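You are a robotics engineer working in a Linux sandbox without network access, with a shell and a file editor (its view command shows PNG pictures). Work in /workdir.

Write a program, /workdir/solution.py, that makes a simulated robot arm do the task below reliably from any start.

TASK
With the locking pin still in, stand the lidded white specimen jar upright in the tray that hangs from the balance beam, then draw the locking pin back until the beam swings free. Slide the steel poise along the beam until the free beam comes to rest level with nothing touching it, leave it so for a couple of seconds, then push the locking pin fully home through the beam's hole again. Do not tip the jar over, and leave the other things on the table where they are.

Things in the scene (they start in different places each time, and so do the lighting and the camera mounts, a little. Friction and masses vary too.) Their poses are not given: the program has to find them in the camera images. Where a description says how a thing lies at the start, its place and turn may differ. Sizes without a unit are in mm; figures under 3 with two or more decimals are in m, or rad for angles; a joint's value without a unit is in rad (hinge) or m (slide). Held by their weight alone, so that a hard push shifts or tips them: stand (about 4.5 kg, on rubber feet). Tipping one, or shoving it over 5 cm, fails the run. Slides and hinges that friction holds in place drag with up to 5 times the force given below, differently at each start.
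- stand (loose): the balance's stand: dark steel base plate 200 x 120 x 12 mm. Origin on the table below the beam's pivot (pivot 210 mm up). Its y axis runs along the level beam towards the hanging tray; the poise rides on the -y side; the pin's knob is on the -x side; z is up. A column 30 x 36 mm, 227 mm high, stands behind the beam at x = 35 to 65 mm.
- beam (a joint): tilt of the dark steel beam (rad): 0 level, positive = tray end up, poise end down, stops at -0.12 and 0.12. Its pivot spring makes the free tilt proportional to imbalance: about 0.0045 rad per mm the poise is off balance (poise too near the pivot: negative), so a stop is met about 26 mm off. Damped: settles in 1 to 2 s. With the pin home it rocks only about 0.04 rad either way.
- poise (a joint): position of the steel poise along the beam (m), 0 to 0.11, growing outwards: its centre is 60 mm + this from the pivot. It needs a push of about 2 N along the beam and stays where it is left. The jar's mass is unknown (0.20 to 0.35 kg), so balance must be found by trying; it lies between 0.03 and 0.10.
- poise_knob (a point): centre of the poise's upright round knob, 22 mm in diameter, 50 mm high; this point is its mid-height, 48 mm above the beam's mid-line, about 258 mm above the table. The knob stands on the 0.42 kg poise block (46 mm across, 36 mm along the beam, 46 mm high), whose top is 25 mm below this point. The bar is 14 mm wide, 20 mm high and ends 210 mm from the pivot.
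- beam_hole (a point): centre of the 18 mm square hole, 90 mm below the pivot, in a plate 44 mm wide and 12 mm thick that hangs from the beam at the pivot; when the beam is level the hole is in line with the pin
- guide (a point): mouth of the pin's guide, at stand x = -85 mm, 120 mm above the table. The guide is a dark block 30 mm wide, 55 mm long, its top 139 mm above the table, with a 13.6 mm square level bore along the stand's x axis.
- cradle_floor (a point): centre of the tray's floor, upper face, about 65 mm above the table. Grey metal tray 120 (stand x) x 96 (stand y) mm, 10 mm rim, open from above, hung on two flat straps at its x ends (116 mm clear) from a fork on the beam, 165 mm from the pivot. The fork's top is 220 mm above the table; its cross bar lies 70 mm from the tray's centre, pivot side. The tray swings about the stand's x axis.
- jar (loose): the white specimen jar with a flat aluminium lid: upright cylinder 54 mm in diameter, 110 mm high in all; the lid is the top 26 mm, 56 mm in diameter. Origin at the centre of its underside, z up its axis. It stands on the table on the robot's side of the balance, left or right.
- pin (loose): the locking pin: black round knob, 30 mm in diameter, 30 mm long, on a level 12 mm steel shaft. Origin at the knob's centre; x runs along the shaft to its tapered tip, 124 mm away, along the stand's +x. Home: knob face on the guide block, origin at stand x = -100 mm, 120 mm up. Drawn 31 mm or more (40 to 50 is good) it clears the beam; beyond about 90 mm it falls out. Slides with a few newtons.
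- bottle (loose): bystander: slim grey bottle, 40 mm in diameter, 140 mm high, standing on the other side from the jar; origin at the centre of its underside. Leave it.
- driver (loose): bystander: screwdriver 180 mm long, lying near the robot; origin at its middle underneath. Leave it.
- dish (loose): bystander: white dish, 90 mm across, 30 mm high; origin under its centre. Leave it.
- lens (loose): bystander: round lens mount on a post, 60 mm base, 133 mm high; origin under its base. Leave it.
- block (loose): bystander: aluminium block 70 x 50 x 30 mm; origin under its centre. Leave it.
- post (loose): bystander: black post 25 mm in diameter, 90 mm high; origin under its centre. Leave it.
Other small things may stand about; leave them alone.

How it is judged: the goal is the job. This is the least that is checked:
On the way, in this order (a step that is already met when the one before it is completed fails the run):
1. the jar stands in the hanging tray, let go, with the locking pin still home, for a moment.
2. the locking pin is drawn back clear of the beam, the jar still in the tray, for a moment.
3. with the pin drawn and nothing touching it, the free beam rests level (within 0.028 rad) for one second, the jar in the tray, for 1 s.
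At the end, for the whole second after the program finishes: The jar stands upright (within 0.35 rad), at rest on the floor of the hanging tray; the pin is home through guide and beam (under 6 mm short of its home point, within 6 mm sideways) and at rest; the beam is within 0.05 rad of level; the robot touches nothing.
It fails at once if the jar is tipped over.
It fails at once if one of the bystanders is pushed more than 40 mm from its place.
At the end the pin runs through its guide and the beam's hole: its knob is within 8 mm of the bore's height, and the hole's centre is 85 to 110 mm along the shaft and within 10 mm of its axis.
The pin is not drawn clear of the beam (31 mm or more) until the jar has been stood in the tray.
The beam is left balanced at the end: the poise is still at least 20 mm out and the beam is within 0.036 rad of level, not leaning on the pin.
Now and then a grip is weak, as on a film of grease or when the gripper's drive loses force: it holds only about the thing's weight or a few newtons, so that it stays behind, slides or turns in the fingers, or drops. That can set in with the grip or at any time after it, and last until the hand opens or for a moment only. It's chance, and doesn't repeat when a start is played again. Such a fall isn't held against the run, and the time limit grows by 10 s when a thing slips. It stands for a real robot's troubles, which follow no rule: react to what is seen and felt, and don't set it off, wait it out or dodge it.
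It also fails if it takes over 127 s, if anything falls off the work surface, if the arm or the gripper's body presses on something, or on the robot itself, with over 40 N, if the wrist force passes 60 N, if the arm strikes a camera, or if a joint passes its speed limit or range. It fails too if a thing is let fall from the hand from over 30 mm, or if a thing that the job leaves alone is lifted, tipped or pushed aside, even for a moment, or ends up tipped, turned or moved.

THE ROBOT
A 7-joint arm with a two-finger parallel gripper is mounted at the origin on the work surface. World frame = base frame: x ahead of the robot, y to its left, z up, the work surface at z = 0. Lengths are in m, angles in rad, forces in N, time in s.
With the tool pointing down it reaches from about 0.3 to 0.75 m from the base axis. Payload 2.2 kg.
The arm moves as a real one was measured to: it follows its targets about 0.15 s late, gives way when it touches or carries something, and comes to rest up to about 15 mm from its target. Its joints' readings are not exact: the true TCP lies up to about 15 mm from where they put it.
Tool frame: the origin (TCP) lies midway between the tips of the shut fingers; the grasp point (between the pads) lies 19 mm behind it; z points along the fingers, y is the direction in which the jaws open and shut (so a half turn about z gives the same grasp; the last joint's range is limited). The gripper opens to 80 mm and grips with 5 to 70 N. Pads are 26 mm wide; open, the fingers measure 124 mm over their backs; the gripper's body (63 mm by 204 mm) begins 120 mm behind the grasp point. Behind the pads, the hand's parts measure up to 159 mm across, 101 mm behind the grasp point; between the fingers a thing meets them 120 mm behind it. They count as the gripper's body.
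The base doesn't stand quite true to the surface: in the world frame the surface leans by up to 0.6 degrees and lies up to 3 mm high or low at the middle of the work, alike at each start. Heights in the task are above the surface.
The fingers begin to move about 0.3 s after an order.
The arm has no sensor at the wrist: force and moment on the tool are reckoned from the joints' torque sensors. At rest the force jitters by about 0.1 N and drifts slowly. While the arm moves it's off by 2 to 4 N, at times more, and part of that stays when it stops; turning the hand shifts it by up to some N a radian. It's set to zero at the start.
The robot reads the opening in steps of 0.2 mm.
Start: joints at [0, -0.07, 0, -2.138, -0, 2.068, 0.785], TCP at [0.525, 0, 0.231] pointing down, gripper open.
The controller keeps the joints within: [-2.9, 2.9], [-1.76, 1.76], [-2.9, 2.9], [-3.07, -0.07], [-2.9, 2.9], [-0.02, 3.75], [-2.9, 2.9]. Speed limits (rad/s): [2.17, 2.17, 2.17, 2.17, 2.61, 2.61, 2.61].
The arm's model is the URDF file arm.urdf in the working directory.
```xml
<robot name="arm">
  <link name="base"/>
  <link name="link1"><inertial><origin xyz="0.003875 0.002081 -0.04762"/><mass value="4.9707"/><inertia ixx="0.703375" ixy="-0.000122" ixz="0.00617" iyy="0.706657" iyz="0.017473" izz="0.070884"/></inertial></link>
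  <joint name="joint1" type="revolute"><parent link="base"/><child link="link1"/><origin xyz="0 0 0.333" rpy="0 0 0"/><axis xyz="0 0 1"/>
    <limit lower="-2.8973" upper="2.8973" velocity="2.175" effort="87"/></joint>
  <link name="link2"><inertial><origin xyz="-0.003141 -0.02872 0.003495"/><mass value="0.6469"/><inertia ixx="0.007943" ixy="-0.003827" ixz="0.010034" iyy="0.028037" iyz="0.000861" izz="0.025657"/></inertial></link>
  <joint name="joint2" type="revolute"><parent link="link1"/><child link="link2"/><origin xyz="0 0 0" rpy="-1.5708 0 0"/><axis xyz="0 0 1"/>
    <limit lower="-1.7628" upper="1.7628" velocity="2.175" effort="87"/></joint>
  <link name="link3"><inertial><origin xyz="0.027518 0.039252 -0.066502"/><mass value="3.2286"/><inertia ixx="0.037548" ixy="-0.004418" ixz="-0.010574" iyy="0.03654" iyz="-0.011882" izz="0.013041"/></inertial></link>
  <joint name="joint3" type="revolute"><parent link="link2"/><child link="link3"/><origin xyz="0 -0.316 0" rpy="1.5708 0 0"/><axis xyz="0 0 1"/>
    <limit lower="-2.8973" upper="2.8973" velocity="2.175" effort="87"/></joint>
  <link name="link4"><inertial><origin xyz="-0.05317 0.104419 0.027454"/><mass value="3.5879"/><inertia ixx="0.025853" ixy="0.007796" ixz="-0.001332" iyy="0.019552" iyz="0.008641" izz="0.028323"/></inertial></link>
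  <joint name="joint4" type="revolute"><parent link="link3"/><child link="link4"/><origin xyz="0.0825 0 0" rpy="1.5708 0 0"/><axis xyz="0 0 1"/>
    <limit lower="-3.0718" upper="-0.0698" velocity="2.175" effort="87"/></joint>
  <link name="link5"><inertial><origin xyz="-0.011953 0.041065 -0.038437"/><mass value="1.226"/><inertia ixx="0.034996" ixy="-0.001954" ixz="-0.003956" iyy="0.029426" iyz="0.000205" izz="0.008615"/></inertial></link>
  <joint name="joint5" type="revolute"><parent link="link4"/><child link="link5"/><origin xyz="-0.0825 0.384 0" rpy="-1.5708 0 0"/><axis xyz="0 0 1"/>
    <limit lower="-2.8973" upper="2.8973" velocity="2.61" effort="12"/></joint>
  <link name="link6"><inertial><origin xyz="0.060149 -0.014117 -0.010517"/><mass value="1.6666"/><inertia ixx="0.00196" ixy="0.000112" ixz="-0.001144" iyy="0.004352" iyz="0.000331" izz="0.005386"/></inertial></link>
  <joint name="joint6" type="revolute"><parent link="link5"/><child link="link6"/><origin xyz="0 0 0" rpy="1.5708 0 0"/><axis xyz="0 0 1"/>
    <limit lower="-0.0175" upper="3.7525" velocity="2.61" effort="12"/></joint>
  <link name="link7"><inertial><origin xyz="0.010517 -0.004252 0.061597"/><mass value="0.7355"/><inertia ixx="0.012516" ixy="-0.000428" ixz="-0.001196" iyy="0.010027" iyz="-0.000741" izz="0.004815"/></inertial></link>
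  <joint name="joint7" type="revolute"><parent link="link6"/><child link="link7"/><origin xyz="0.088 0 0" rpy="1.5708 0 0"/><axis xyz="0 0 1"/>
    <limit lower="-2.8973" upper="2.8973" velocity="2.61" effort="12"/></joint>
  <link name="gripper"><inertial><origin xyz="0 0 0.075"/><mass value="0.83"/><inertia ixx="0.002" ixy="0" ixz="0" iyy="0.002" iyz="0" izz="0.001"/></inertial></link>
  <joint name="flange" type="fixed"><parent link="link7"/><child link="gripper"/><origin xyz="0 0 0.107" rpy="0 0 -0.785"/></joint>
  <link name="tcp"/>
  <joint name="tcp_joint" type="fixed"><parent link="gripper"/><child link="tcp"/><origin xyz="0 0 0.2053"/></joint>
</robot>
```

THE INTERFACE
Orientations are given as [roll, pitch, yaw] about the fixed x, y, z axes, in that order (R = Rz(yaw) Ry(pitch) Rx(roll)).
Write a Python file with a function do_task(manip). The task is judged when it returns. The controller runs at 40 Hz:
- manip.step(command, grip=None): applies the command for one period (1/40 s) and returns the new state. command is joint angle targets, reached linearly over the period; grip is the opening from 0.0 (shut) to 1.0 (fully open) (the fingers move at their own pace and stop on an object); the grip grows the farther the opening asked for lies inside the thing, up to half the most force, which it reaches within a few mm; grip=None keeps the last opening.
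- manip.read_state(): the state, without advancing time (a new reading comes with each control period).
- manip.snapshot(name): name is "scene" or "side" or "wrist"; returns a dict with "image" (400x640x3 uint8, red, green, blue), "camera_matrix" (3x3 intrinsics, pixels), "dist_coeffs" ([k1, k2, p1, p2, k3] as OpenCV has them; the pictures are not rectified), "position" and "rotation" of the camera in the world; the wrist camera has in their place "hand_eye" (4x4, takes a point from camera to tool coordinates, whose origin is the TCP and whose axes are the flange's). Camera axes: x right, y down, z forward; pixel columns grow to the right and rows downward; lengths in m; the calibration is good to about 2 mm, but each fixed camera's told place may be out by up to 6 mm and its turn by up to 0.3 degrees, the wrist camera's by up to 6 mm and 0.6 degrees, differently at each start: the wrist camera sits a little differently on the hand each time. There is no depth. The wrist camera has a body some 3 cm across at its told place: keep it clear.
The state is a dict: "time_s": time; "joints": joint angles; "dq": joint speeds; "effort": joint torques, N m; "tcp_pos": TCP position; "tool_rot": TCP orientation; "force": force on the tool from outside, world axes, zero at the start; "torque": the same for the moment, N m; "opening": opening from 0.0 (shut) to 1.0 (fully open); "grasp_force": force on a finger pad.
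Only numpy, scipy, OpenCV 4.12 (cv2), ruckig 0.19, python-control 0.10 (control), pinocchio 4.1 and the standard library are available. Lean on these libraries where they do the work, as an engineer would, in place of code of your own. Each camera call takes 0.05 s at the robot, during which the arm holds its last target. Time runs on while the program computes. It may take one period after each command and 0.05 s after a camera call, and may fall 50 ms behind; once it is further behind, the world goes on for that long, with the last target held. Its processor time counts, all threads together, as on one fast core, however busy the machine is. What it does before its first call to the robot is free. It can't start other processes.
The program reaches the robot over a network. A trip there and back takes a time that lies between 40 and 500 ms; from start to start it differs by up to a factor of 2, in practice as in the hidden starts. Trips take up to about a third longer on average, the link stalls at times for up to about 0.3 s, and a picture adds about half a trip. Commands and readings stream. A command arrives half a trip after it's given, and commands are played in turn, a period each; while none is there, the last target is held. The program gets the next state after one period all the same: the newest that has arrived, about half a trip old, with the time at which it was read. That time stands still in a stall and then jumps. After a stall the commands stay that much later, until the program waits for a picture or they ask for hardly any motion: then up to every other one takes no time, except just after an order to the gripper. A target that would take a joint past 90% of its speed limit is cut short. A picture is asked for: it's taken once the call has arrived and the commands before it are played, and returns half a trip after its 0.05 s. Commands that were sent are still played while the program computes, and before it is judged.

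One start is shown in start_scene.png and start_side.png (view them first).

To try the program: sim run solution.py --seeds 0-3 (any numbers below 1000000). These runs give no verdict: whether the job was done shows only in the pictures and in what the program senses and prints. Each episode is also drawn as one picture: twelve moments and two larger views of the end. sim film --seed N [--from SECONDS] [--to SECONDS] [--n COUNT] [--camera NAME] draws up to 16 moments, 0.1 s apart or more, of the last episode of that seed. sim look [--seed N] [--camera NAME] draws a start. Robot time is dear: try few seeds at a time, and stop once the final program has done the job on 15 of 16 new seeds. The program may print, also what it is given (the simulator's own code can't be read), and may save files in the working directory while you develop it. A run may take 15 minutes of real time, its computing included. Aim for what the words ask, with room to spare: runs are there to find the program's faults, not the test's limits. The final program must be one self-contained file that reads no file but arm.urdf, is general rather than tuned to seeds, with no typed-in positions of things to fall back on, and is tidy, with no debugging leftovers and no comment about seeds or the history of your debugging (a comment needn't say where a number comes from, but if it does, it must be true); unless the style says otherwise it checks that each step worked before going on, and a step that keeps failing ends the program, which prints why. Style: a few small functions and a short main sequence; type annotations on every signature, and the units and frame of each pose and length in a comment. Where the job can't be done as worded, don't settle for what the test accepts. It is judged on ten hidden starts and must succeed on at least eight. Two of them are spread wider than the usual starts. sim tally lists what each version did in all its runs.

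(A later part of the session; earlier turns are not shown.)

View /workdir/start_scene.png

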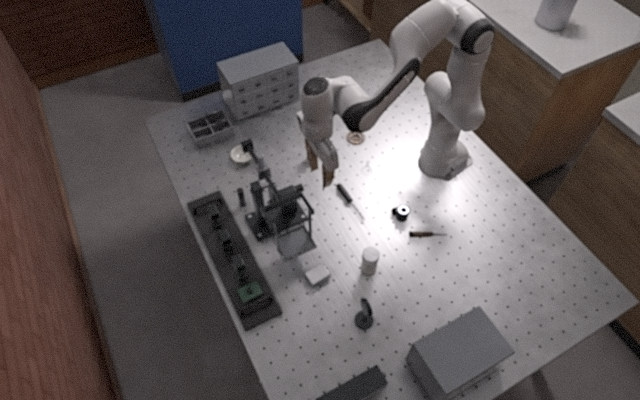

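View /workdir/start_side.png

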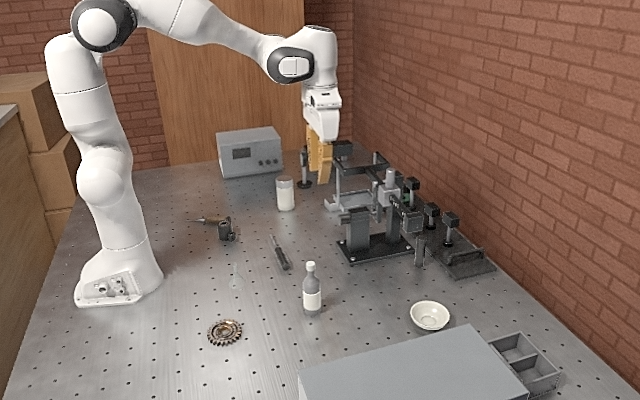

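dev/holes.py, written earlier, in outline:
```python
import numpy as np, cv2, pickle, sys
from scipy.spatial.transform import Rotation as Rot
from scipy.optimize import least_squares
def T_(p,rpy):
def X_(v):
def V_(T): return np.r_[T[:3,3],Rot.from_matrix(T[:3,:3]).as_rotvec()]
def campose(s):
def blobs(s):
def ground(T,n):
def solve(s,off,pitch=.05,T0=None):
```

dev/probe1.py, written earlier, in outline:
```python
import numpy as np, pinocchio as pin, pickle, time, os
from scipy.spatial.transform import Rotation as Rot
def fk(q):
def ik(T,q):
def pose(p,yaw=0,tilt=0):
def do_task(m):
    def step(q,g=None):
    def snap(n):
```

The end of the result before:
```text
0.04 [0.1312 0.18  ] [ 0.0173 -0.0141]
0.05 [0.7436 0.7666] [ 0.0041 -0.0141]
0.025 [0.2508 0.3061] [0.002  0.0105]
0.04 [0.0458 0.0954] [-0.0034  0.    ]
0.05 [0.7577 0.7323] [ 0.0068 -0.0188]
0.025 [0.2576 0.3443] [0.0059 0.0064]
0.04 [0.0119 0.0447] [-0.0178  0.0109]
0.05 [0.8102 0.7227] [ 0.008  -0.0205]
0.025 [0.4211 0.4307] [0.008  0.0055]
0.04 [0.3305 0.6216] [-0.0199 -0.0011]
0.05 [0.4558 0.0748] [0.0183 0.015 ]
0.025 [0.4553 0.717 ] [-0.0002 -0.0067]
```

```bash
cd /workdir; cat > dev/h2.py <<'E'
from holes import *
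log,sh=pickle.load(open(sys.argv[1],'rb'))
off=np.array([.0,-.025+.005])
for i,s in enumerate(sh):
    if s['name']=='scene':continue
    T,n,e=solve(s,off);s['T']=T
    C=campose(s);print(i,s['name'],n,round(e,2),(T[:3,3]-C[:3,3])*1000,np.degrees(Rot.from_matrix(T[:3,:3]@C[:3,:3].T).as_rotvec()))
pickle.dump(sh,open('data/cal0.pkl','wb'))
E
python dev/h2.py data/p1_0.pkl
```

```text
0 wrist 76 0.09 [  4.4887 -16.5458  -5.8071] [ 0.8328  1.4778 -1.5207]
1 wrist 150 0.06 [  6.7692 -15.3019  -5.8396] [ 0.9824  1.484  -1.1188]
2 wrist 194 0.06 [  7.7054 -14.7987  -4.8071] [ 0.9658  1.4662 -0.9069]
/workdir/dev/holes.py:34: RuntimeWarning: Mean of empty slice.
  ph=np.angle(np.exp(2j*np.pi*(P[near]-off)/pitch).mean(0))*pitch/2/np.pi
numpy/_core/_methods.py:136: RuntimeWarning: invalid value encountered in divide
  ret = um.true_divide(
numpy/_core/fromnumeric.py:3860: RuntimeWarning: Mean of empty slice.
  return _methods._mean(a, axis=axis, dtype=dtype,
numpy/_core/_methods.py:144: RuntimeWarning: invalid value encountered in scalar divide
  ret = ret.dtype.type(ret / rcount)
numpy/linalg/_linalg.py:2431: RuntimeWarning: invalid value encountered in det
  r = _umath_linalg.det(a, signature=signature)
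Traceback (most recent call last):
  File "/workdir/dev/h2.py", line 7, in <module>
    C=campose(s);print(i,s['name'],n,round(e,2),(T[:3,3]-C[:3,3])*1000,np.degrees(Rot.from_matrix(T[:3,:3]@C[:3,:3].T).as_rotvec()))
                                                                                  ~~~~~~~~~~~~~~~^^^^^^^^^^^^^^^^^^^^^
  File "scipy/spatial/transform/_rotation.pyx", line 1159, in scipy.spatial.transform._rotation.Rotation.from_matrix
numpy.linalg.LinAlgError: SVD did not converge
```

```bash
cd /workdir; sed -i "s/if s\['name'\]=='scene'/if s['name']!='wrist'/; s/off=np.array.*/off=np.array([.0,-.010])/" dev/h2.py; python dev/h2.py data/p1_0.pkl
```

```text
0 wrist 76 0.09 [ 4.4887 -6.5458 -5.8071] [ 0.8328  1.4778 -1.5207]
1 wrist 150 0.06 [ 6.7692 -5.3019 -5.8396] [ 0.9824  1.484  -1.1188]
2 wrist 194 0.06 [ 7.7054 -4.7987 -4.8071] [ 0.9658  1.4662 -0.9069]
5 wrist 148 0.06 [ 5.2552 -6.1394 -5.2194] [ 0.5063  1.8511 -1.0951]
6 wrist 151 0.08 [ 8.2203 -4.7927 -4.4136] [ 1.1945  0.9653 -1.095 ]
7 wrist 144 0.08 [ 7.8555 -8.2939 -2.1579] [ 1.347   1.3824 -1.3651]
8 wrist 108 0.06 [ 2.5463 -3.7709 -1.9698] [ 1.5285  1.1512 -1.1322]
9 wrist 155 0.08 [ 0.4712 -7.5232 -1.167 ] [ 1.8561  1.572  -1.1335]
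10 wrist 112 0.05 [-0.9404 -8.9667 -0.8283] [ 1.8798  1.5319 -1.3574]
11 wrist 130 0.05 [-0.9749 -8.9884 -0.8369] [ 1.8812  1.529  -1.3554]
12 wrist 145 0.06 [-1.0164 -9.0196 -0.8533] [ 1.8844  1.5251 -1.3539]
```

```bash
cd /workdir; cat > dev/h3.py <<'E'
from holes import *
from probe1 import fk
sh=[s for s in pickle.load(open('data/cal0.pkl','rb')) if s['name']=='wrist'][:9]
def r(v,pr=True):
    out=[]
    for s in sh:
        C=X_(v[:6])@fk(s['state']['joints']+v[6:13])@s['hand_eye']@X_(v[13:19])
        e=V_(np.linalg.inv(s['T'])@C);out.append(e/[.001,.001,.001,.002,.002,.002])
    if not pr: return np.array(out)
    return np.r_[np.ravel(out),v[:6]/[.03,.03,.003,.007,.007,.03],v[6:13]/.01,v[13:16]/.003,v[16:]/.006]
o=least_squares(r,np.zeros(19),x_scale=.01);print(o.x[:6],o.x[6:13],o.x[13:]);print(r(o.x,False))
E
python dev/h3.py
```

```text
[ 0.0004 -0.0094  0.0039  0.0019  0.0085 -0.0001] [-0.      0.0036  0.002  -0.002   0.0235 -0.013   0.0121] [-0.0025 -0.0026 -0.001   0.0019  0.0063  0.0065]
[[-0.0636 -0.5141 -0.2417  0.1309  0.0518 -0.1156]
 [ 0.0743  0.0209 -0.143   0.1906  0.0076 -0.0181]
 [ 0.095   0.1247  0.0631  0.0438 -0.0494  0.0173]
 [-0.2473 -0.2304 -0.1395  0.1743  0.2144  0.0359]
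 [ 0.3425  0.0583  0.1484  0.006  -0.3168 -0.0665]
 [-0.1347  0.6878  0.1943 -0.4022 -0.162  -0.0912]
 [-0.0716  0.2004 -0.0216 -0.1179  0.2204  0.0356]
 [ 0.0037  0.1653  0.1137 -0.2169 -0.1368 -0.0674]
 [ 0.2769 -0.2262  0.1436  0.0855 -0.1802 -0.0897]]
```

```bash
cd /workdir; cat > dev/id1.py <<'E'
from holes import *
from probe1 import *
log,sh=pickle.load(open('data/p1_0.pkl','rb'))
qc=np.array([l[0] for l in log]);q=np.array([l[1]['joints'] for l in log]);t=np.array([l[1]['time_s'] for l in log]);ef=np.array([l[1]['effort'] for l in log]);dq=np.array([l[1]['dq'] for l in log])
ends=np.cumsum([88,88,100,120,120,120,120,120])-1
prev=0
for k in ends:
    J=pin.computeFrameJacobian(M,D,q[k],M.getFrameId('gripper'),pin.LOCAL_WORLD_ALIGNED)
    e=qc[k]-q[k]
    print('move',q[k]-q[prev]);prev=k
    print('  e ',e)
    for kx in(400,750):
        K=J.T@np.diag([kx]*3+[15]*3)@J+np.diag([40,30,50,25,35,25,10])
        print('  Ke',K@e)
    print('  ef',ef[k-10:k].mean(0)-pin.computeGeneralizedGravity(M,D,q[k]))
import matplotlib;matplotlib.use('Agg');import matplotlib.pyplot as plt
f,a=plt.subplots(7,1,figsize=(18,14))
for j in range(7):a[j].plot(qc[:-6,j]-q[6:,j]);a[j].plot(np.gradient(qc[:,j])*4);a[j].grid();a[j].set_ylim(-.12,.12)
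plt.tight_layout();plt.savefig('m.png',dpi=80)
E
python dev/id1.py
```

View /workdir/m.png

```text
move [ 0.     -0.052  -0.      0.2631  0.     -0.2986 -0.    ]
  e  [-0.      0.0038  0.      0.0156 -0.     -0.0271  0.    ]
  Ke [-0.0002 -0.3428  0.0012  0.7274 -0.0006 -0.8222 -0.    ]
  Ke [ 0.0001 -0.946   0.0015  1.2258 -0.0006 -0.7455 -0.    ]
  ef [-0.8708 -3.2673 -0.9072  2.6967 -0.2495 -0.7269  0.0332]
move [-0.     -0.1935  0.     -0.0395 -0.     -0.1664  0.    ]
  e  [-0.     -0.0124  0.     -0.0064  0.     -0.009  -0.    ]
  Ke [ 0.0002 -1.2161  0.0012  0.071   0.0001 -0.4119 -0.0004]
  Ke [ 0.0005 -1.9934  0.0016  0.3129  0.0002 -0.5352 -0.0004]
  ef [ 0.0778 -2.8309  0.0376  1.0072  0.1337 -0.318   0.0961]
move [ 0.3446  0.064   0.014  -0.0824  0.      0.1243  0.3475]
  e  [ 0.0166 -0.002  -0.014  -0.0057 -0.      0.0228  0.0137]
  Ke [ 0.6289 -0.2496 -0.7342  0.2407  0.099   0.9275  0.2961]
  Ke [ 0.7366 -0.1656 -0.6165  0.3245  0.1197  0.9897  0.2961]
  ef [ 0.6643 -0.2292 -0.6679  0.4535  0.0858  1.2129  0.4162]
move [-0.6827  0.     -0.0326 -0.      0.      0.0019 -0.6878]
  e  [-0.0231 -0.002   0.0186 -0.0057 -0.      0.0209 -0.0209]
  Ke [-0.9543 -0.2179  0.8829  0.1809 -0.1552  0.8388 -0.4454]
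  Ke [-1.1874 -0.1304  0.6286  0.2359 -0.1999  0.8889 -0.4454]
  ef [-1.8959 -1.0639 -0.1343  1.2064 -0.3881  1.2793 -0.3285]
move [ 0.322  -0.7186  0.0322 -0.7922 -0.      0.5573  0.3243]
  e  [ 0.0161 -0.0219 -0.0136 -0.0173  0.      0.0289  0.0159]
  Ke [ 0.6315 -1.5762 -0.8899  0.2675  0.294   1.2219  0.3639]
  Ke [ 0.694  -1.9405 -0.8291  0.4378  0.2984  1.2163  0.3639]
  ef [ 0.826  -2.3228 -0.7769  0.8472  0.3886  1.4284  0.3951]
move [ 0.0034  0.7614 -0.0004  0.8206  0.     -0.5032 -1.5365]
  e  [ 0.0128  0.0134 -0.0132  0.0256  0.     -0.0347 -0.0175]
  Ke [ 0.6293  0.3917 -0.5659  0.883  -0.0369 -1.0278 -0.4358]
  Ke [ 0.5048  0.0894 -0.7004  1.3884 -0.0586 -0.8756 -0.4358]
  ef [ 2.9082 -0.3742  1.6876  3.798   1.4274  1.0855  0.02  ]
move [-0.     -0.1212 -0.     -0.1142  0.     -0.0294 -1.3302]
  e  [ 0.0128 -0.0186 -0.0132 -0.0112 -0.     -0.0074 -0.0173]
  Ke [ 0.631  -1.5694 -0.5926 -0.0428 -0.0176 -0.3606 -0.4373]
  Ke [ 0.505  -2.4562 -0.7366  0.1647 -0.043  -0.5151 -0.4373]
  ef [ 4.0595 -3.6218  2.8018  1.8172  1.9853  0.2131 -0.2443]
move [ 0.0508 -0.4815  0.     -0.7006 -0.0844  0.4716  0.0719]
  e  [ 0.0167 -0.0246 -0.0132 -0.0186 -0.0269  0.0261  0.0232]
  Ke [ 0.7319 -1.6542 -0.4987  0.1577 -1.0368  1.109   0.2696]
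  Ke [ 0.8157 -2.0118 -0.4194  0.2595 -1.0288  1.074   0.2696]
  ef [ 4.1724 -3.0151  1.6159  2.5275  0.4792  2.512   0.4681]
```

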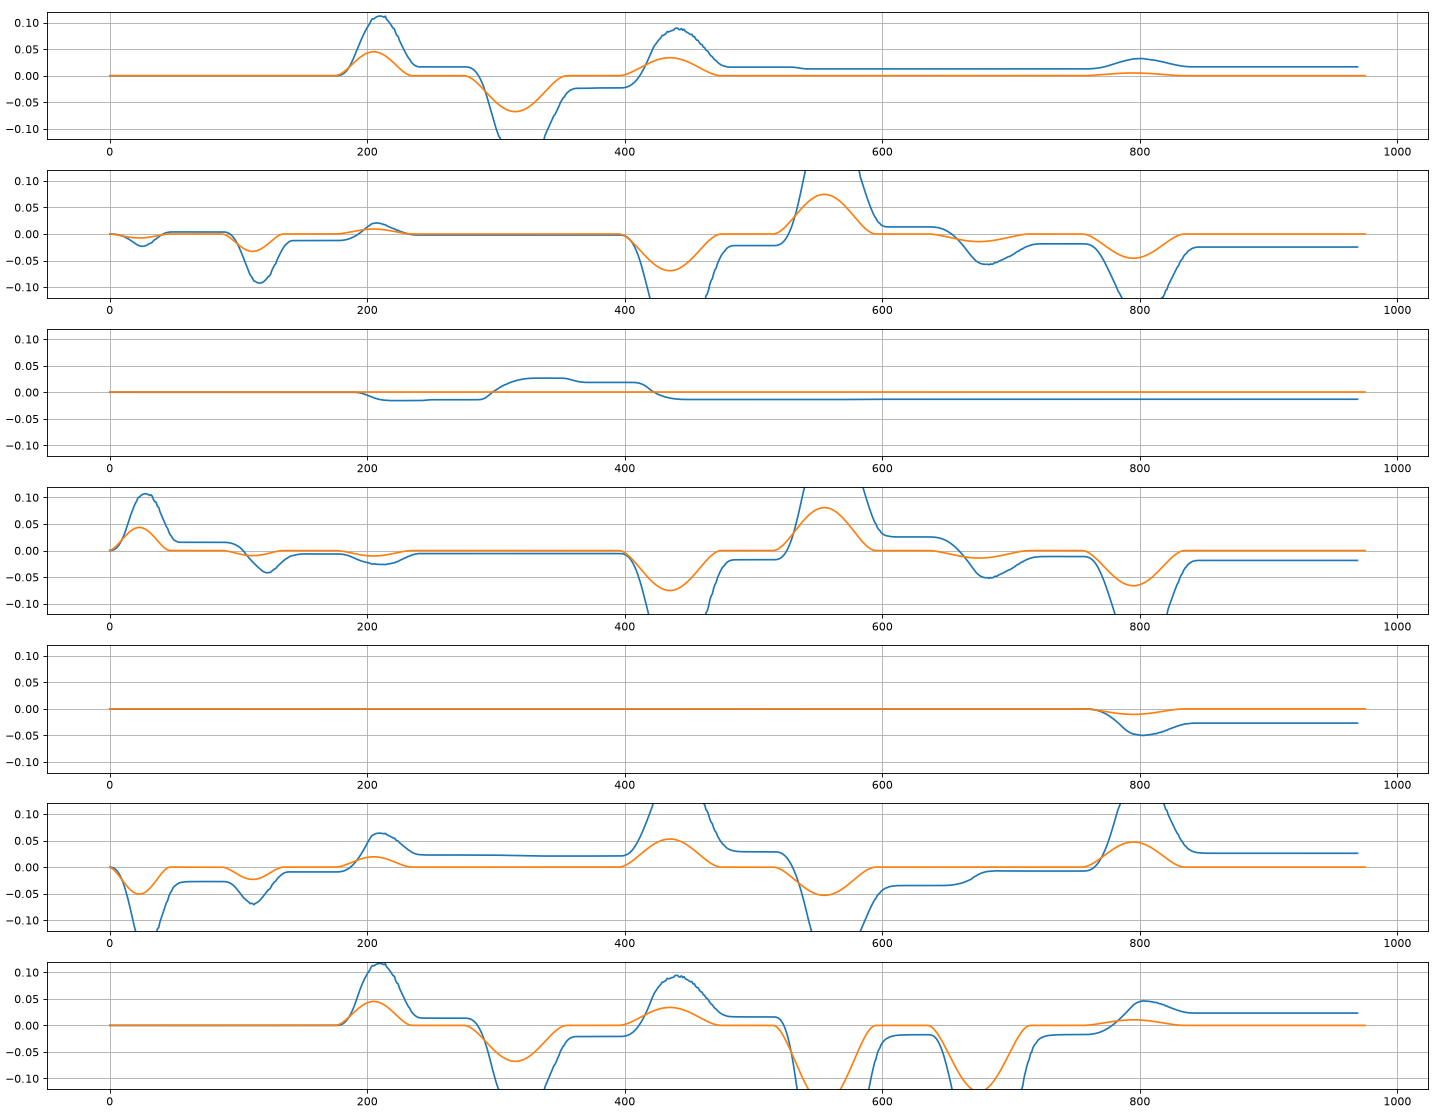

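```bash
cd /workdir; cat > dev/id2.py <<'E'
from holes import *
from probe1 import *
from scipy.signal import savgol_filter
log,sh=pickle.load(open('data/p1_0.pkl','rb'))
qc=np.array([l[0] for l in log]);q=np.array([l[1]['joints'] for l in log]);t=np.array([l[1]['time_s'] for l in log]);ef=np.array([l[1]['effort'] for l in log]);dq=np.array([l[1]['dq'] for l in log])
ends=np.cumsum([0,88,88,100,120,120,120,120,120])
S=[]
for a,b in zip(ends[:-1],ends[1:]):
    tt=t[a:b];k=np.arange(b-a);t0=np.median(tt-k/40);tg=t0+k/40
    Q=np.array([np.interp(tg,tt,q[a:b,j]) for j in range(7)]).T
    V=savgol_filter(Q,9,3,deriv=1,delta=.025,axis=0);A=savgol_filter(Q,13,3,deriv=2,delta=.025,axis=0)
    J=np.array([pin.computeFrameJacobian(M,D,x,M.getFrameId('gripper'),pin.LOCAL_WORLD_ALIGNED).copy() for x in Q])
    tau=np.array([pin.rnea(M,D,x,v,aa)-pin.computeGeneralizedGravity(M,D,x).copy()*0 for x,v,aa in zip(Q,V,A)])-np.array([pin.computeGeneralizedGravity(M,D,x).copy() for x in Q])
    G=np.array([pin.computeGeneralizedGravity(M,D,x).copy() for x in Q])
    S.append((k,qc[a:b],Q,V,A,J,tau,G))
def r(v):
    kq,kx,kr,dqq,dx,dr,fc,arm,mp,dl=v[:7],v[7],v[8],v[9:16],v[16],v[17],v[18:25],v[25],v[26],v[27:35]
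    out=[]
    for (k,C,Q,V,A,J,tau,G),d in zip(S,dl):
        E=np.array([np.interp(k-d,k,C[:,j]) for j in range(7)]).T-Q
        K=np.einsum('nij,i,nik->njk',J,[kx]*3+[kr]*3,J)+np.diag(kq);Dm=np.einsum('nij,i,nik->njk',J,[dx]*3+[dr]*3,J)+np.diag(dqq)
        res=np.einsum('njk,nk->nj',K,E)-np.einsum('njk,nk->nj',Dm,V)-fc*np.sign(V)-tau-arm*A-mp*J[:,2,:]
        out.append(res[np.abs(V)>.012])
    return np.r_[np.concatenate(out),(kq-[40,30,50,25,35,25,10])/[40,30,50,25,35,25,10]*3]
v0=np.r_[40,30,50,25,35,25,10,400,15,4,6,5,5,3,2,1,37,2,[.7]*7,.1,0,[9]*8]
o=least_squares(r,v0,loss='soft_l1',f_scale=.1,x_scale=np.abs(v0)+.3);v=o.x
print('kq',v[:7],'kx',v[7:9],'\nd',v[9:18],'\nfc',v[18:25],v[25:27],v[27:],o.fun.std())
E
python dev/id2.py
```

```text
kq [29.6756 19.6213 40.733  16.0305 34.9851 21.1554  9.7113] kx [611.7571  12.8887] 
d [ 4.6965  4.6524  3.2381  4.2187  3.2602  1.9424  1.2464 34.2805  1.9329] 
fc [0.6628 1.1941 0.5547 0.6211 1.0168 0.7728 0.3233] [0.0526 1.7784] [11.25   11.4121 11.307  11.3555 11.3456 11.1299 11.2454 11.3925] 0.10593689956489472
```

```bash
cd /workdir; cat > dev/f1.py <<'E'
from holes import *
sh=pickle.load(open('data/cal0.pkl','rb'))
H=sh[0]['hand_eye']@X_(np.array([-0.0025,-0.0026,-0.001,0.0019,0.0063,0.0065]))
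out=[]
for i in (8,2):
    s=sh[i];k=4;im=cv2.resize(s['image'][200:,180:520,::-1],None,fx=k,fy=k,interpolation=cv2.INTER_CUBIC)
    for y in(-.04,.04):
        for x in(-.013,0,.013):
            for z in(0,-.02,-.04,-.06,-.08,-.1):
                p=(np.array([x,y,z])-H[:3,3])@H[:3,:3];u=s['camera_matrix']@(p/p[2])
                cv2.circle(im,(int((u[0]-180+.5)*k),int((u[1]-200+.5)*k)),3,(255,0,0),-1)
    out.append(im)
cv2.imwrite('m.png',np.vstack(out))
E
python dev/f1.py; for s in 4 5 6 7 8 9 10 11 12 13 14 15; do sim look --seed $s --camera side; done >/dev/null; python -c "
import cv2,numpy as np
im=[cv2.imread(f'pics/look_{i}.png')[100:,100:560] for i in range(13,25)]
cv2.imwrite('m2.png',np.vstack([np.hstack(im[4*i:4*i+4]) for i in range(3)]))"
```

View /workdir/m.png

View /workdir/m2.png

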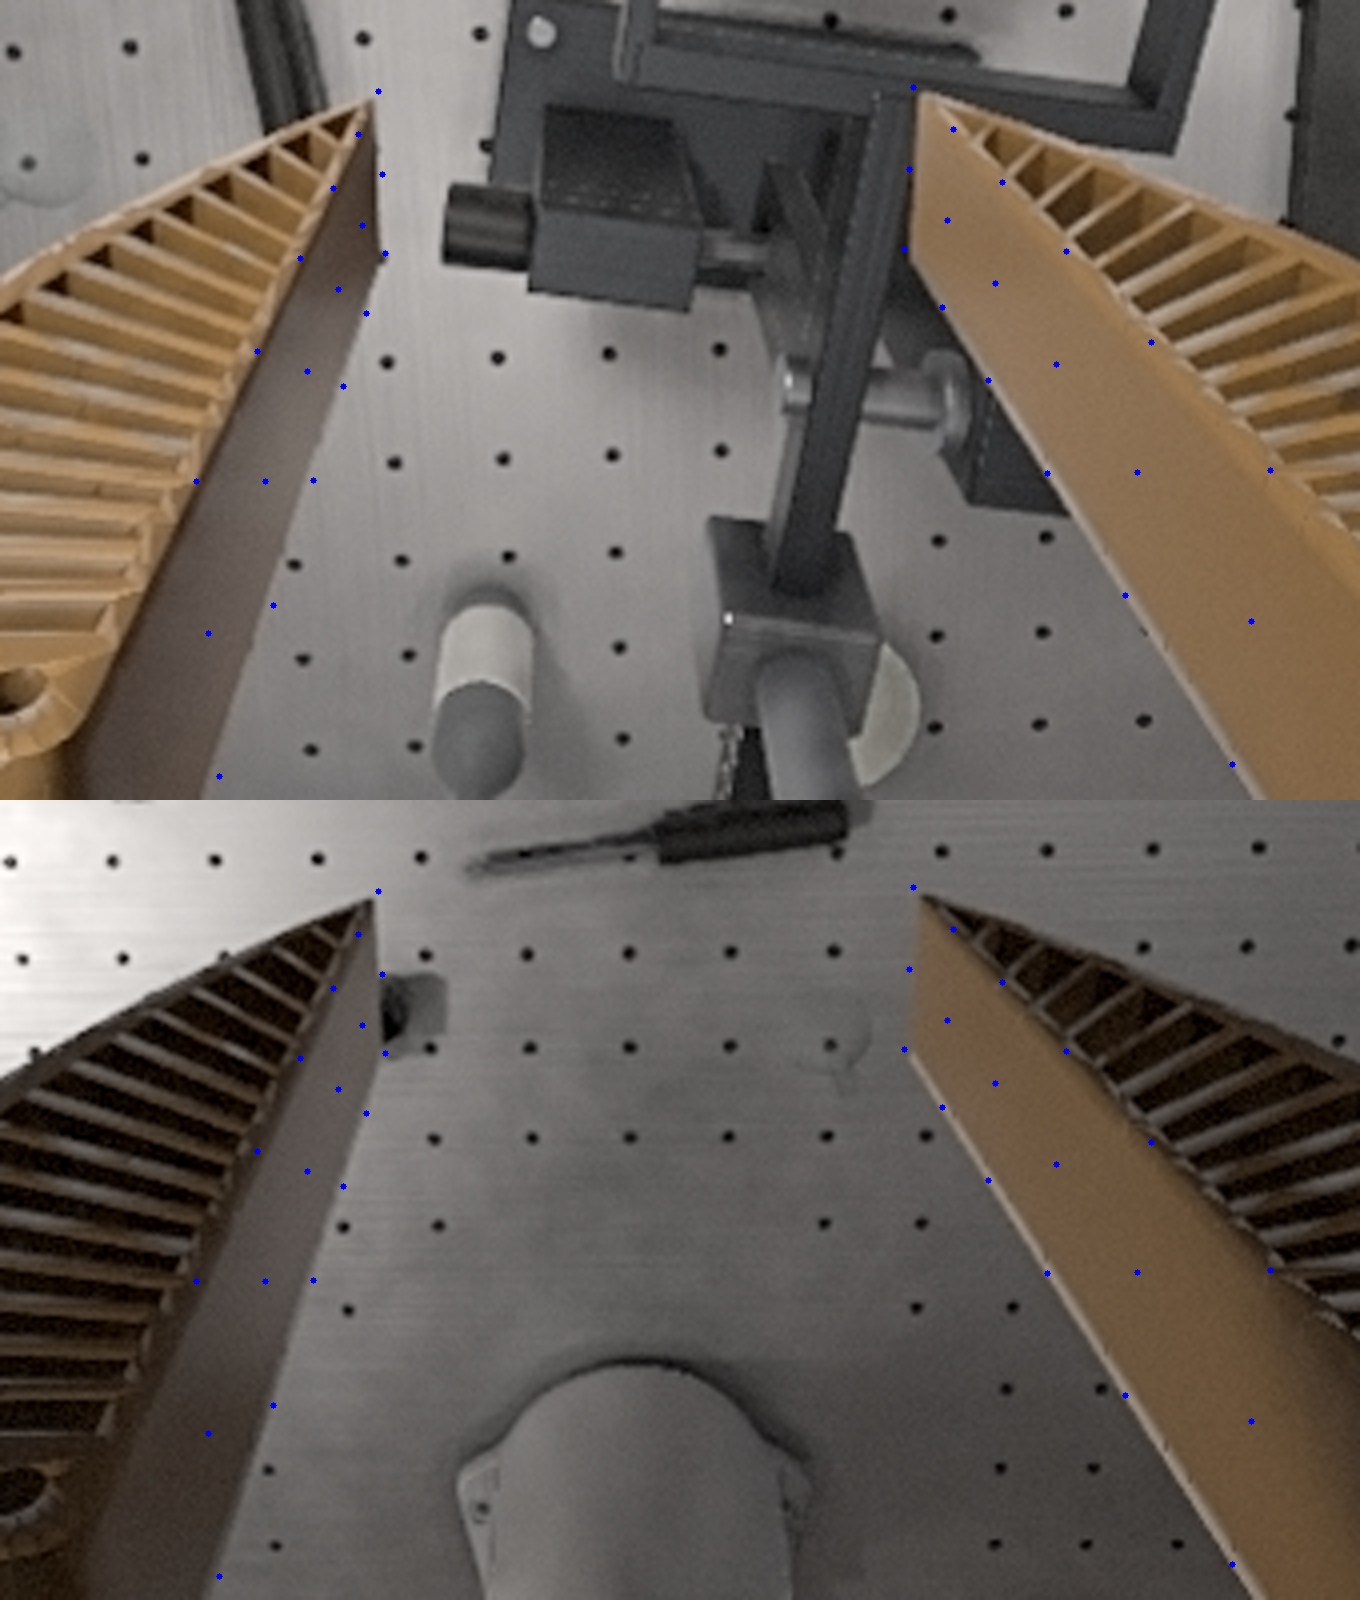

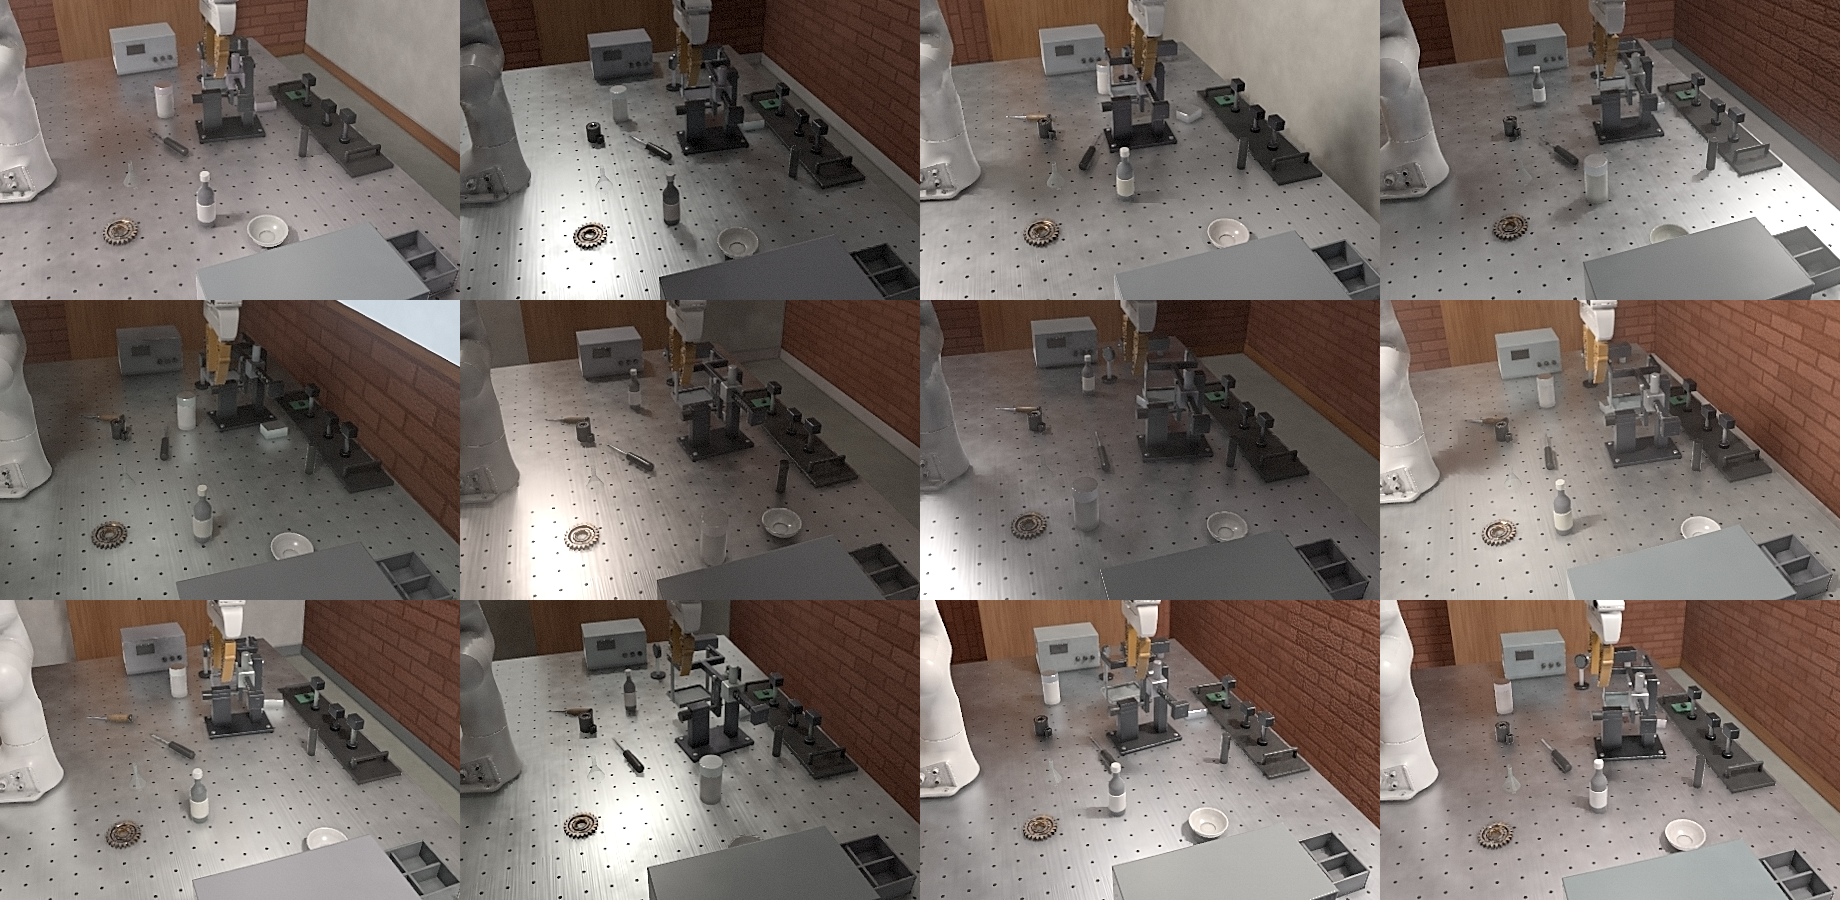

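```bash
cd /workdir; cat > dev/arm_part.py <<'E'
from __future__ import annotations

from dataclasses import dataclass
from typing import Any, Callable, Optional, Sequence

import cv2
import numpy as np
import pinocchio as pino
import ruckig
from scipy.spatial import ConvexHull

Array = np.ndarray
State = dict[str, Any]
MM = 1e-3
PERIOD = 1 / 40  # s
ROBOT = pino.buildModelFromUrdf("arm.urdf")
ROBOT_DATA = ROBOT.createData()
TCP, FLANGE = ROBOT.getFrameId("tcp"), ROBOT.getFrameId("gripper")


class Failure(Exception):
    """A step that did not work."""


def transform(xyz: Sequence[float], rpy: Sequence[float] = (0.0, 0.0, 0.0)) -> Array:
    """4x4 transform from a shift (m) and roll, pitch, yaw (rad)."""
    matrix = np.eye(4)
    matrix[:3, :3] = pino.rpy.rpyToMatrix(*map(float, rpy))
    matrix[:3, 3] = xyz
    return matrix


DOWN = transform((0, 0, 0), (np.pi, 0, 0))


def forward(joints: Array) -> Array:
    pino.framesForwardKinematics(ROBOT, ROBOT_DATA, joints)
    return ROBOT_DATA.oMf[TCP].homogeneous


def jacobian(joints: Array, frame: int) -> Array:
    return pino.computeFrameJacobian(ROBOT, ROBOT_DATA, joints, frame, pino.LOCAL_WORLD_ALIGNED)


def inverse(target: Array, guess: Array) -> Array:
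    joints, free = guess.copy(), [0, 1, 3, 4, 5, 6]
    for _ in range(20):
        now = forward(joints)
        error = np.r_[target[:3, 3] - now[:3, 3], pino.log3(target[:3, :3] @ now[:3, :3].T)]
        if np.abs(error).max() < 2e-5:
            return joints
        joints[free] += np.linalg.solve(jacobian(joints, TCP)[:, free], error)
    raise Failure("a pose is out of the arm's reach")


def blended_path(poses: list[Array], speed: float) -> Array:
    legs, start, length = [], 0, 0
    for a, b in zip(poses, poses[1:]):
        spec, leg = ruckig.InputParameter(6), ruckig.Trajectory(6)
        spec.synchronization = ruckig.Synchronization.Phase
        spec.target_position = list(b - a)
        spec.max_velocity = [speed] * 3 + [1.2] * 3
        spec.max_acceleration = [0.9] * 3 + [3.0] * 3
        spec.max_jerk = [4.0] * 3 + [15.0] * 3
        ruckig.Ruckig(6).calculate(spec, leg)
        count = max(int(np.ceil(leg.duration / PERIOD)), 1)
        shifts = [leg.at_time(leg.duration * k / count)[0] for k in range(count + 1)]
        legs.append((start, np.diff(shifts, axis=0)))
        length = max(length, start + count)
        start += max(count - 14, count // 2)
    steps = np.zeros((length, 6))
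    for start, leg in legs:
        steps[start:start + len(leg)] += leg
    return poses[0] + np.cumsum(steps, axis=0)


JOINT_STIFFNESS = np.diag([40.0, 30, 50, 25, 35, 25, 10])
HAND_STIFFNESS = np.diag([750.0] * 3 + [15.0] * 3)
JOINT_DAMPING = np.diag([5.0, 6, 4, 5, 3, 2, 1.2])
HAND_DAMPING = np.diag([40.0] * 3 + [2.0] * 3)
JOINT_FRICTION = np.array([0.8, 1.4, 0.65, 0.8, 1.0, 0.9, 0.35])


class Arm:
    def __init__(self, manip: Any) -> None:
        self.manip = manip
        self.state = manip.read_state()
        self.joints = np.array(self.state["joints"])
        self.offsets = np.zeros(7)
        self.frame = np.eye(4)
        self.drag = np.zeros(7)
        self.push = np.zeros(3)
        self.opening = 0.08

    def pose(self, joints: Array) -> Array:
        local = np.linalg.inv(self.frame) @ forward(joints + self.offsets) @ DOWN
        return np.r_[local[:3, 3], pino.rpy.matrixToRpy(local[:3, :3])]

    def send(self, speed: Array, acceleration: Array) -> None:
        jac = jacobian(self.joints, FLANGE)
        torque = (JOINT_FRICTION * self.drag + (JOINT_DAMPING + jac.T @ HAND_DAMPING @ jac) @ speed
                  + jacobian(self.joints, TCP)[:3].T @ self.push
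                  + pino.crba(ROBOT, ROBOT_DATA, self.joints) @ acceleration)
        lead = np.linalg.solve(JOINT_STIFFNESS + jac.T @ HAND_STIFFNESS @ jac, torque)
        self.state = self.manip.step(self.joints + lead, self.opening / 0.08)

    def hold(self, seconds: float) -> None:
        for _ in range(round(seconds / PERIOD)):
            self.send(np.zeros(7), np.zeros(7))

    def move(self, *poses: Sequence[float], speed: float = 0.4) -> None:
        path = [self.joints]
        for pose in blended_path([self.pose(self.joints), *map(np.array, poses)], speed):
            target = self.frame @ transform(pose[:3], pose[3:]) @ DOWN
            path.append(inverse(target, path[-1] + self.offsets) - self.offsets)
        path = np.array([path[0], *path, path[-1], path[-1]])
        speeds = np.gradient(path, PERIOD, axis=0)
        for joints, rate, acceleration in zip(path, speeds, np.gradient(speeds, PERIOD, axis=0)):
            self.drag = np.clip(self.drag + np.clip(rate * PERIOD / 0.0008, -0.5, 0.5), -1, 1)
            self.joints = joints
            self.send(rate, acceleration)

    def snapshot(self, name: str = "wrist") -> State:
        self.hold(0.1)
        shot = self.manip.snapshot(name)
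        self.state = self.manip.read_state()
        return shot
E
cat dev/arm_part.py > dev/probe2.py; cat >> dev/probe2.py <<'E'
import pickle, os
np.set_printoptions(precision=1,suppress=True,linewidth=170)
class Rec:
    def __init__(s,m): s.m=m;s.log=[];s.shots=[]
    def step(s,q,g=None):
        st=s.m.step(q,g);s.log.append((np.array(q),st));return st
    def read_state(s): return s.m.read_state()
    def snapshot(s,n):
        t=s.m.read_state()['time_s'];d=s.m.snapshot(n);e=dict(d);e['name']=n;e['state']=s.m.read_state();e['k']=len(s.log);e['dt']=e['state']['time_s']-t;s.shots.append(e);return d
def do_task(m):
    m=Rec(m);a=Arm(m)
    def go(*p,**k):
        a.move(*p,**k);a.snapshot();print(round(a.state['time_s'],2),'snap %.2f'%m.shots[-1]['dt'],(a.pose(a.state['joints'])-p[-1])*1000,'dq %.3f'%np.abs(a.state['dq']).max(),a.state['force'])
    go([.525,0,.33,0,0,0],[.45,0,.40,0,-.3,0])
    go([.42,.17,.36,0,-.1,0])
    go([.42,-.17,.36,0,-.1,0])
    a.snapshot('side');a.snapshot('scene')
    go([.46,0,.33,0,-.4,0])
    go([.56,-.03,.36,0,0,0])
    go([.56,-.08,.36,0,0,0],speed=.08)
    go([.56,-.08,.33,0,0,0],speed=.08)
    go([.56,-.076,.33,0,0,0],speed=.08)
    go([.56,.1,.33,0,0,0])
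    pickle.dump((m.log,m.shots),open(f"data/p2_{int(m.shots[0]['image'].sum())%100000}.pkl",'wb'))
E
sim run dev/probe2.py --seeds 8-10; ls data
```

```text
seed 8: ran (16.67 s, 0.1 s of it while the program computed)
  peaks (forces smoothed over 0.04 s; joint_speed as a share of its limit): {'wrist_N': 2.19, 'joint_speed': 0.8}
  printed:
    1.99 snap 0.42 [-1.8  0.  -2.7 -0.   0.5  0. ] dq 0.001 [1.  3.3 0.6]
    3.67 snap 0.36 [ 0.   0.2 -2.6 -4.4  7.1 -2.5] dq 0.002 [ 0.6  0.4 -1.2]
    5.77 snap 0.37 [ 1.4 -0.6 -2.3  1.9  2.3 -0.2] dq 0.002 [0.3 2.6 0.1]
    8.37 snap 0.37 [-0.6 -0.  -3.2 -5.9  4.5 -0.2] dq 0.003 [-0.8 -1.3 -0.3]
    9.9 snap 0.36 [ 1.5 -0.5 -2.8 -5.7  6.7 -1.9] dq 0.002 [ 0.5  2.  -0.8]
    11.38 snap 0.36 [-0.1 -0.8 -2.  -6.3  4.4 -1.5] dq 0.003 [ 0.5  3.4 -0.7]
    12.62 snap 0.36 [ 0.8 -0.8 -3.  -6.4  3.  -0.9] dq 0.001 [1.4 1.5 1.9]
    13.51 snap 0.37 [ 0.3 -0.8 -2.7 -6.5  2.9 -0.7] dq 0.002 [ 2.2  0.4 -1.5]
    15.22 snap 0.36 [-0.  -0.9 -2.1 -7.4  2.9 -2.3] dq 0.004 [-0.2  1.3 -1.6]
seed 9: ran (18.29 s)
  peaks (forces smoothed over 0.04 s; joint_speed as a share of its limit): {'wrist_N': 2.18, 'joint_speed': 0.8}
  printed:
    2.03 snap 0.51 [-1.8 -0.  -2.7  0.   0.5  0. ] dq 0.003 [-1.3 -0.2 -2.8]
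    3.88 snap 0.52 [ 0.   0.2 -2.6 -4.4  7.  -2.5] dq 0.002 [ 1.8 -1.3 -2. ]
    6.12 snap 0.51 [ 1.4 -0.6 -2.3  1.9  2.3 -0.2] dq 0.002 [ 0.6  0.1 -2.9]
    9.2 snap 0.52 [-0.6 -0.  -3.2 -5.9  4.5 -0.2] dq 0.003 [ 0.2 -0.9 -0.6]
    10.89 snap 0.52 [ 1.5 -0.5 -2.8 -5.7  6.7 -1.9] dq 0.001 [-1.6  0.4 -1.8]
    12.53 snap 0.51 [-0.1 -0.8 -2.  -6.3  4.3 -1.5] dq 0.002 [ 0.1  1.1 -0.5]
    13.92 snap 0.51 [ 0.9 -0.8 -3.  -6.4  3.  -0.9] dq 0.001 [-0.5 -1.5 -2.4]
    14.96 snap 0.52 [ 0.3 -0.8 -2.7 -6.5  2.8 -0.7] dq 0.003 [-0.4 -1.9 -1.2]
    16.83 snap 0.52 [-0.  -0.9 -2.1 -7.4  2.9 -2.3] dq 0.003 [-1.1 -2.  -1.8]
seed 10: ran (17.27 s)
  peaks (forces smoothed over 0.04 s; joint_speed as a share of its limit): {'wrist_N': 2.19, 'joint_speed': 0.8}
  printed:
    1.98 snap 0.43 [-1.8  0.  -2.7  0.   0.5 -0. ] dq 0.003 [ 0.5  0.3 -0.1]
    3.72 snap 0.42 [ 0.   0.2 -2.6 -4.4  7.  -2.5] dq 0.002 [-0.1  0.   1.4]
    5.87 snap 0.42 [ 1.4 -0.6 -2.3  1.9  2.3 -0.2] dq 0.004 [-2.3  1.6  0.2]
    8.67 snap 0.43 [-0.6 -0.  -3.2 -5.9  4.5 -0.2] dq 0.002 [ 0.4 -0.9  2. ]
    10.27 snap 0.43 [ 1.5 -0.5 -2.8 -5.7  6.7 -1.9] dq 0.001 [-2.9  0.4  0.3]
    11.82 snap 0.43 [-0.1 -0.8 -2.  -6.3  4.4 -1.5] dq 0.002 [-0.2  0.   0.7]
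    13.12 snap 0.42 [ 0.9 -0.8 -3.  -6.4  3.  -0.9] dq 0.002 [-0.5 -0.4  2.2]
    14.07 snap 0.43 [ 0.3 -0.8 -2.7 -6.5  2.9 -0.7] dq 0.001 [-0.3 -1.8  1.6]
    15.84 snap 0.42 [-0.  -0.9 -2.1 -7.4  2.9 -2.3] dq 0.001 [-0.8 -1.6 -1.7]
seed 8 drawn, picture: /workdir/pics/film_4_8.png
seed 9 drawn, picture: /workdir/pics/film_4_9.png
seed 10 drawn, picture: /workdir/pics/film_4_10.png
3 run
cal0.pkl
p1_0.pkl
p2_33017.pkl
p2_3762.pkl
p2_77742.pkl
```

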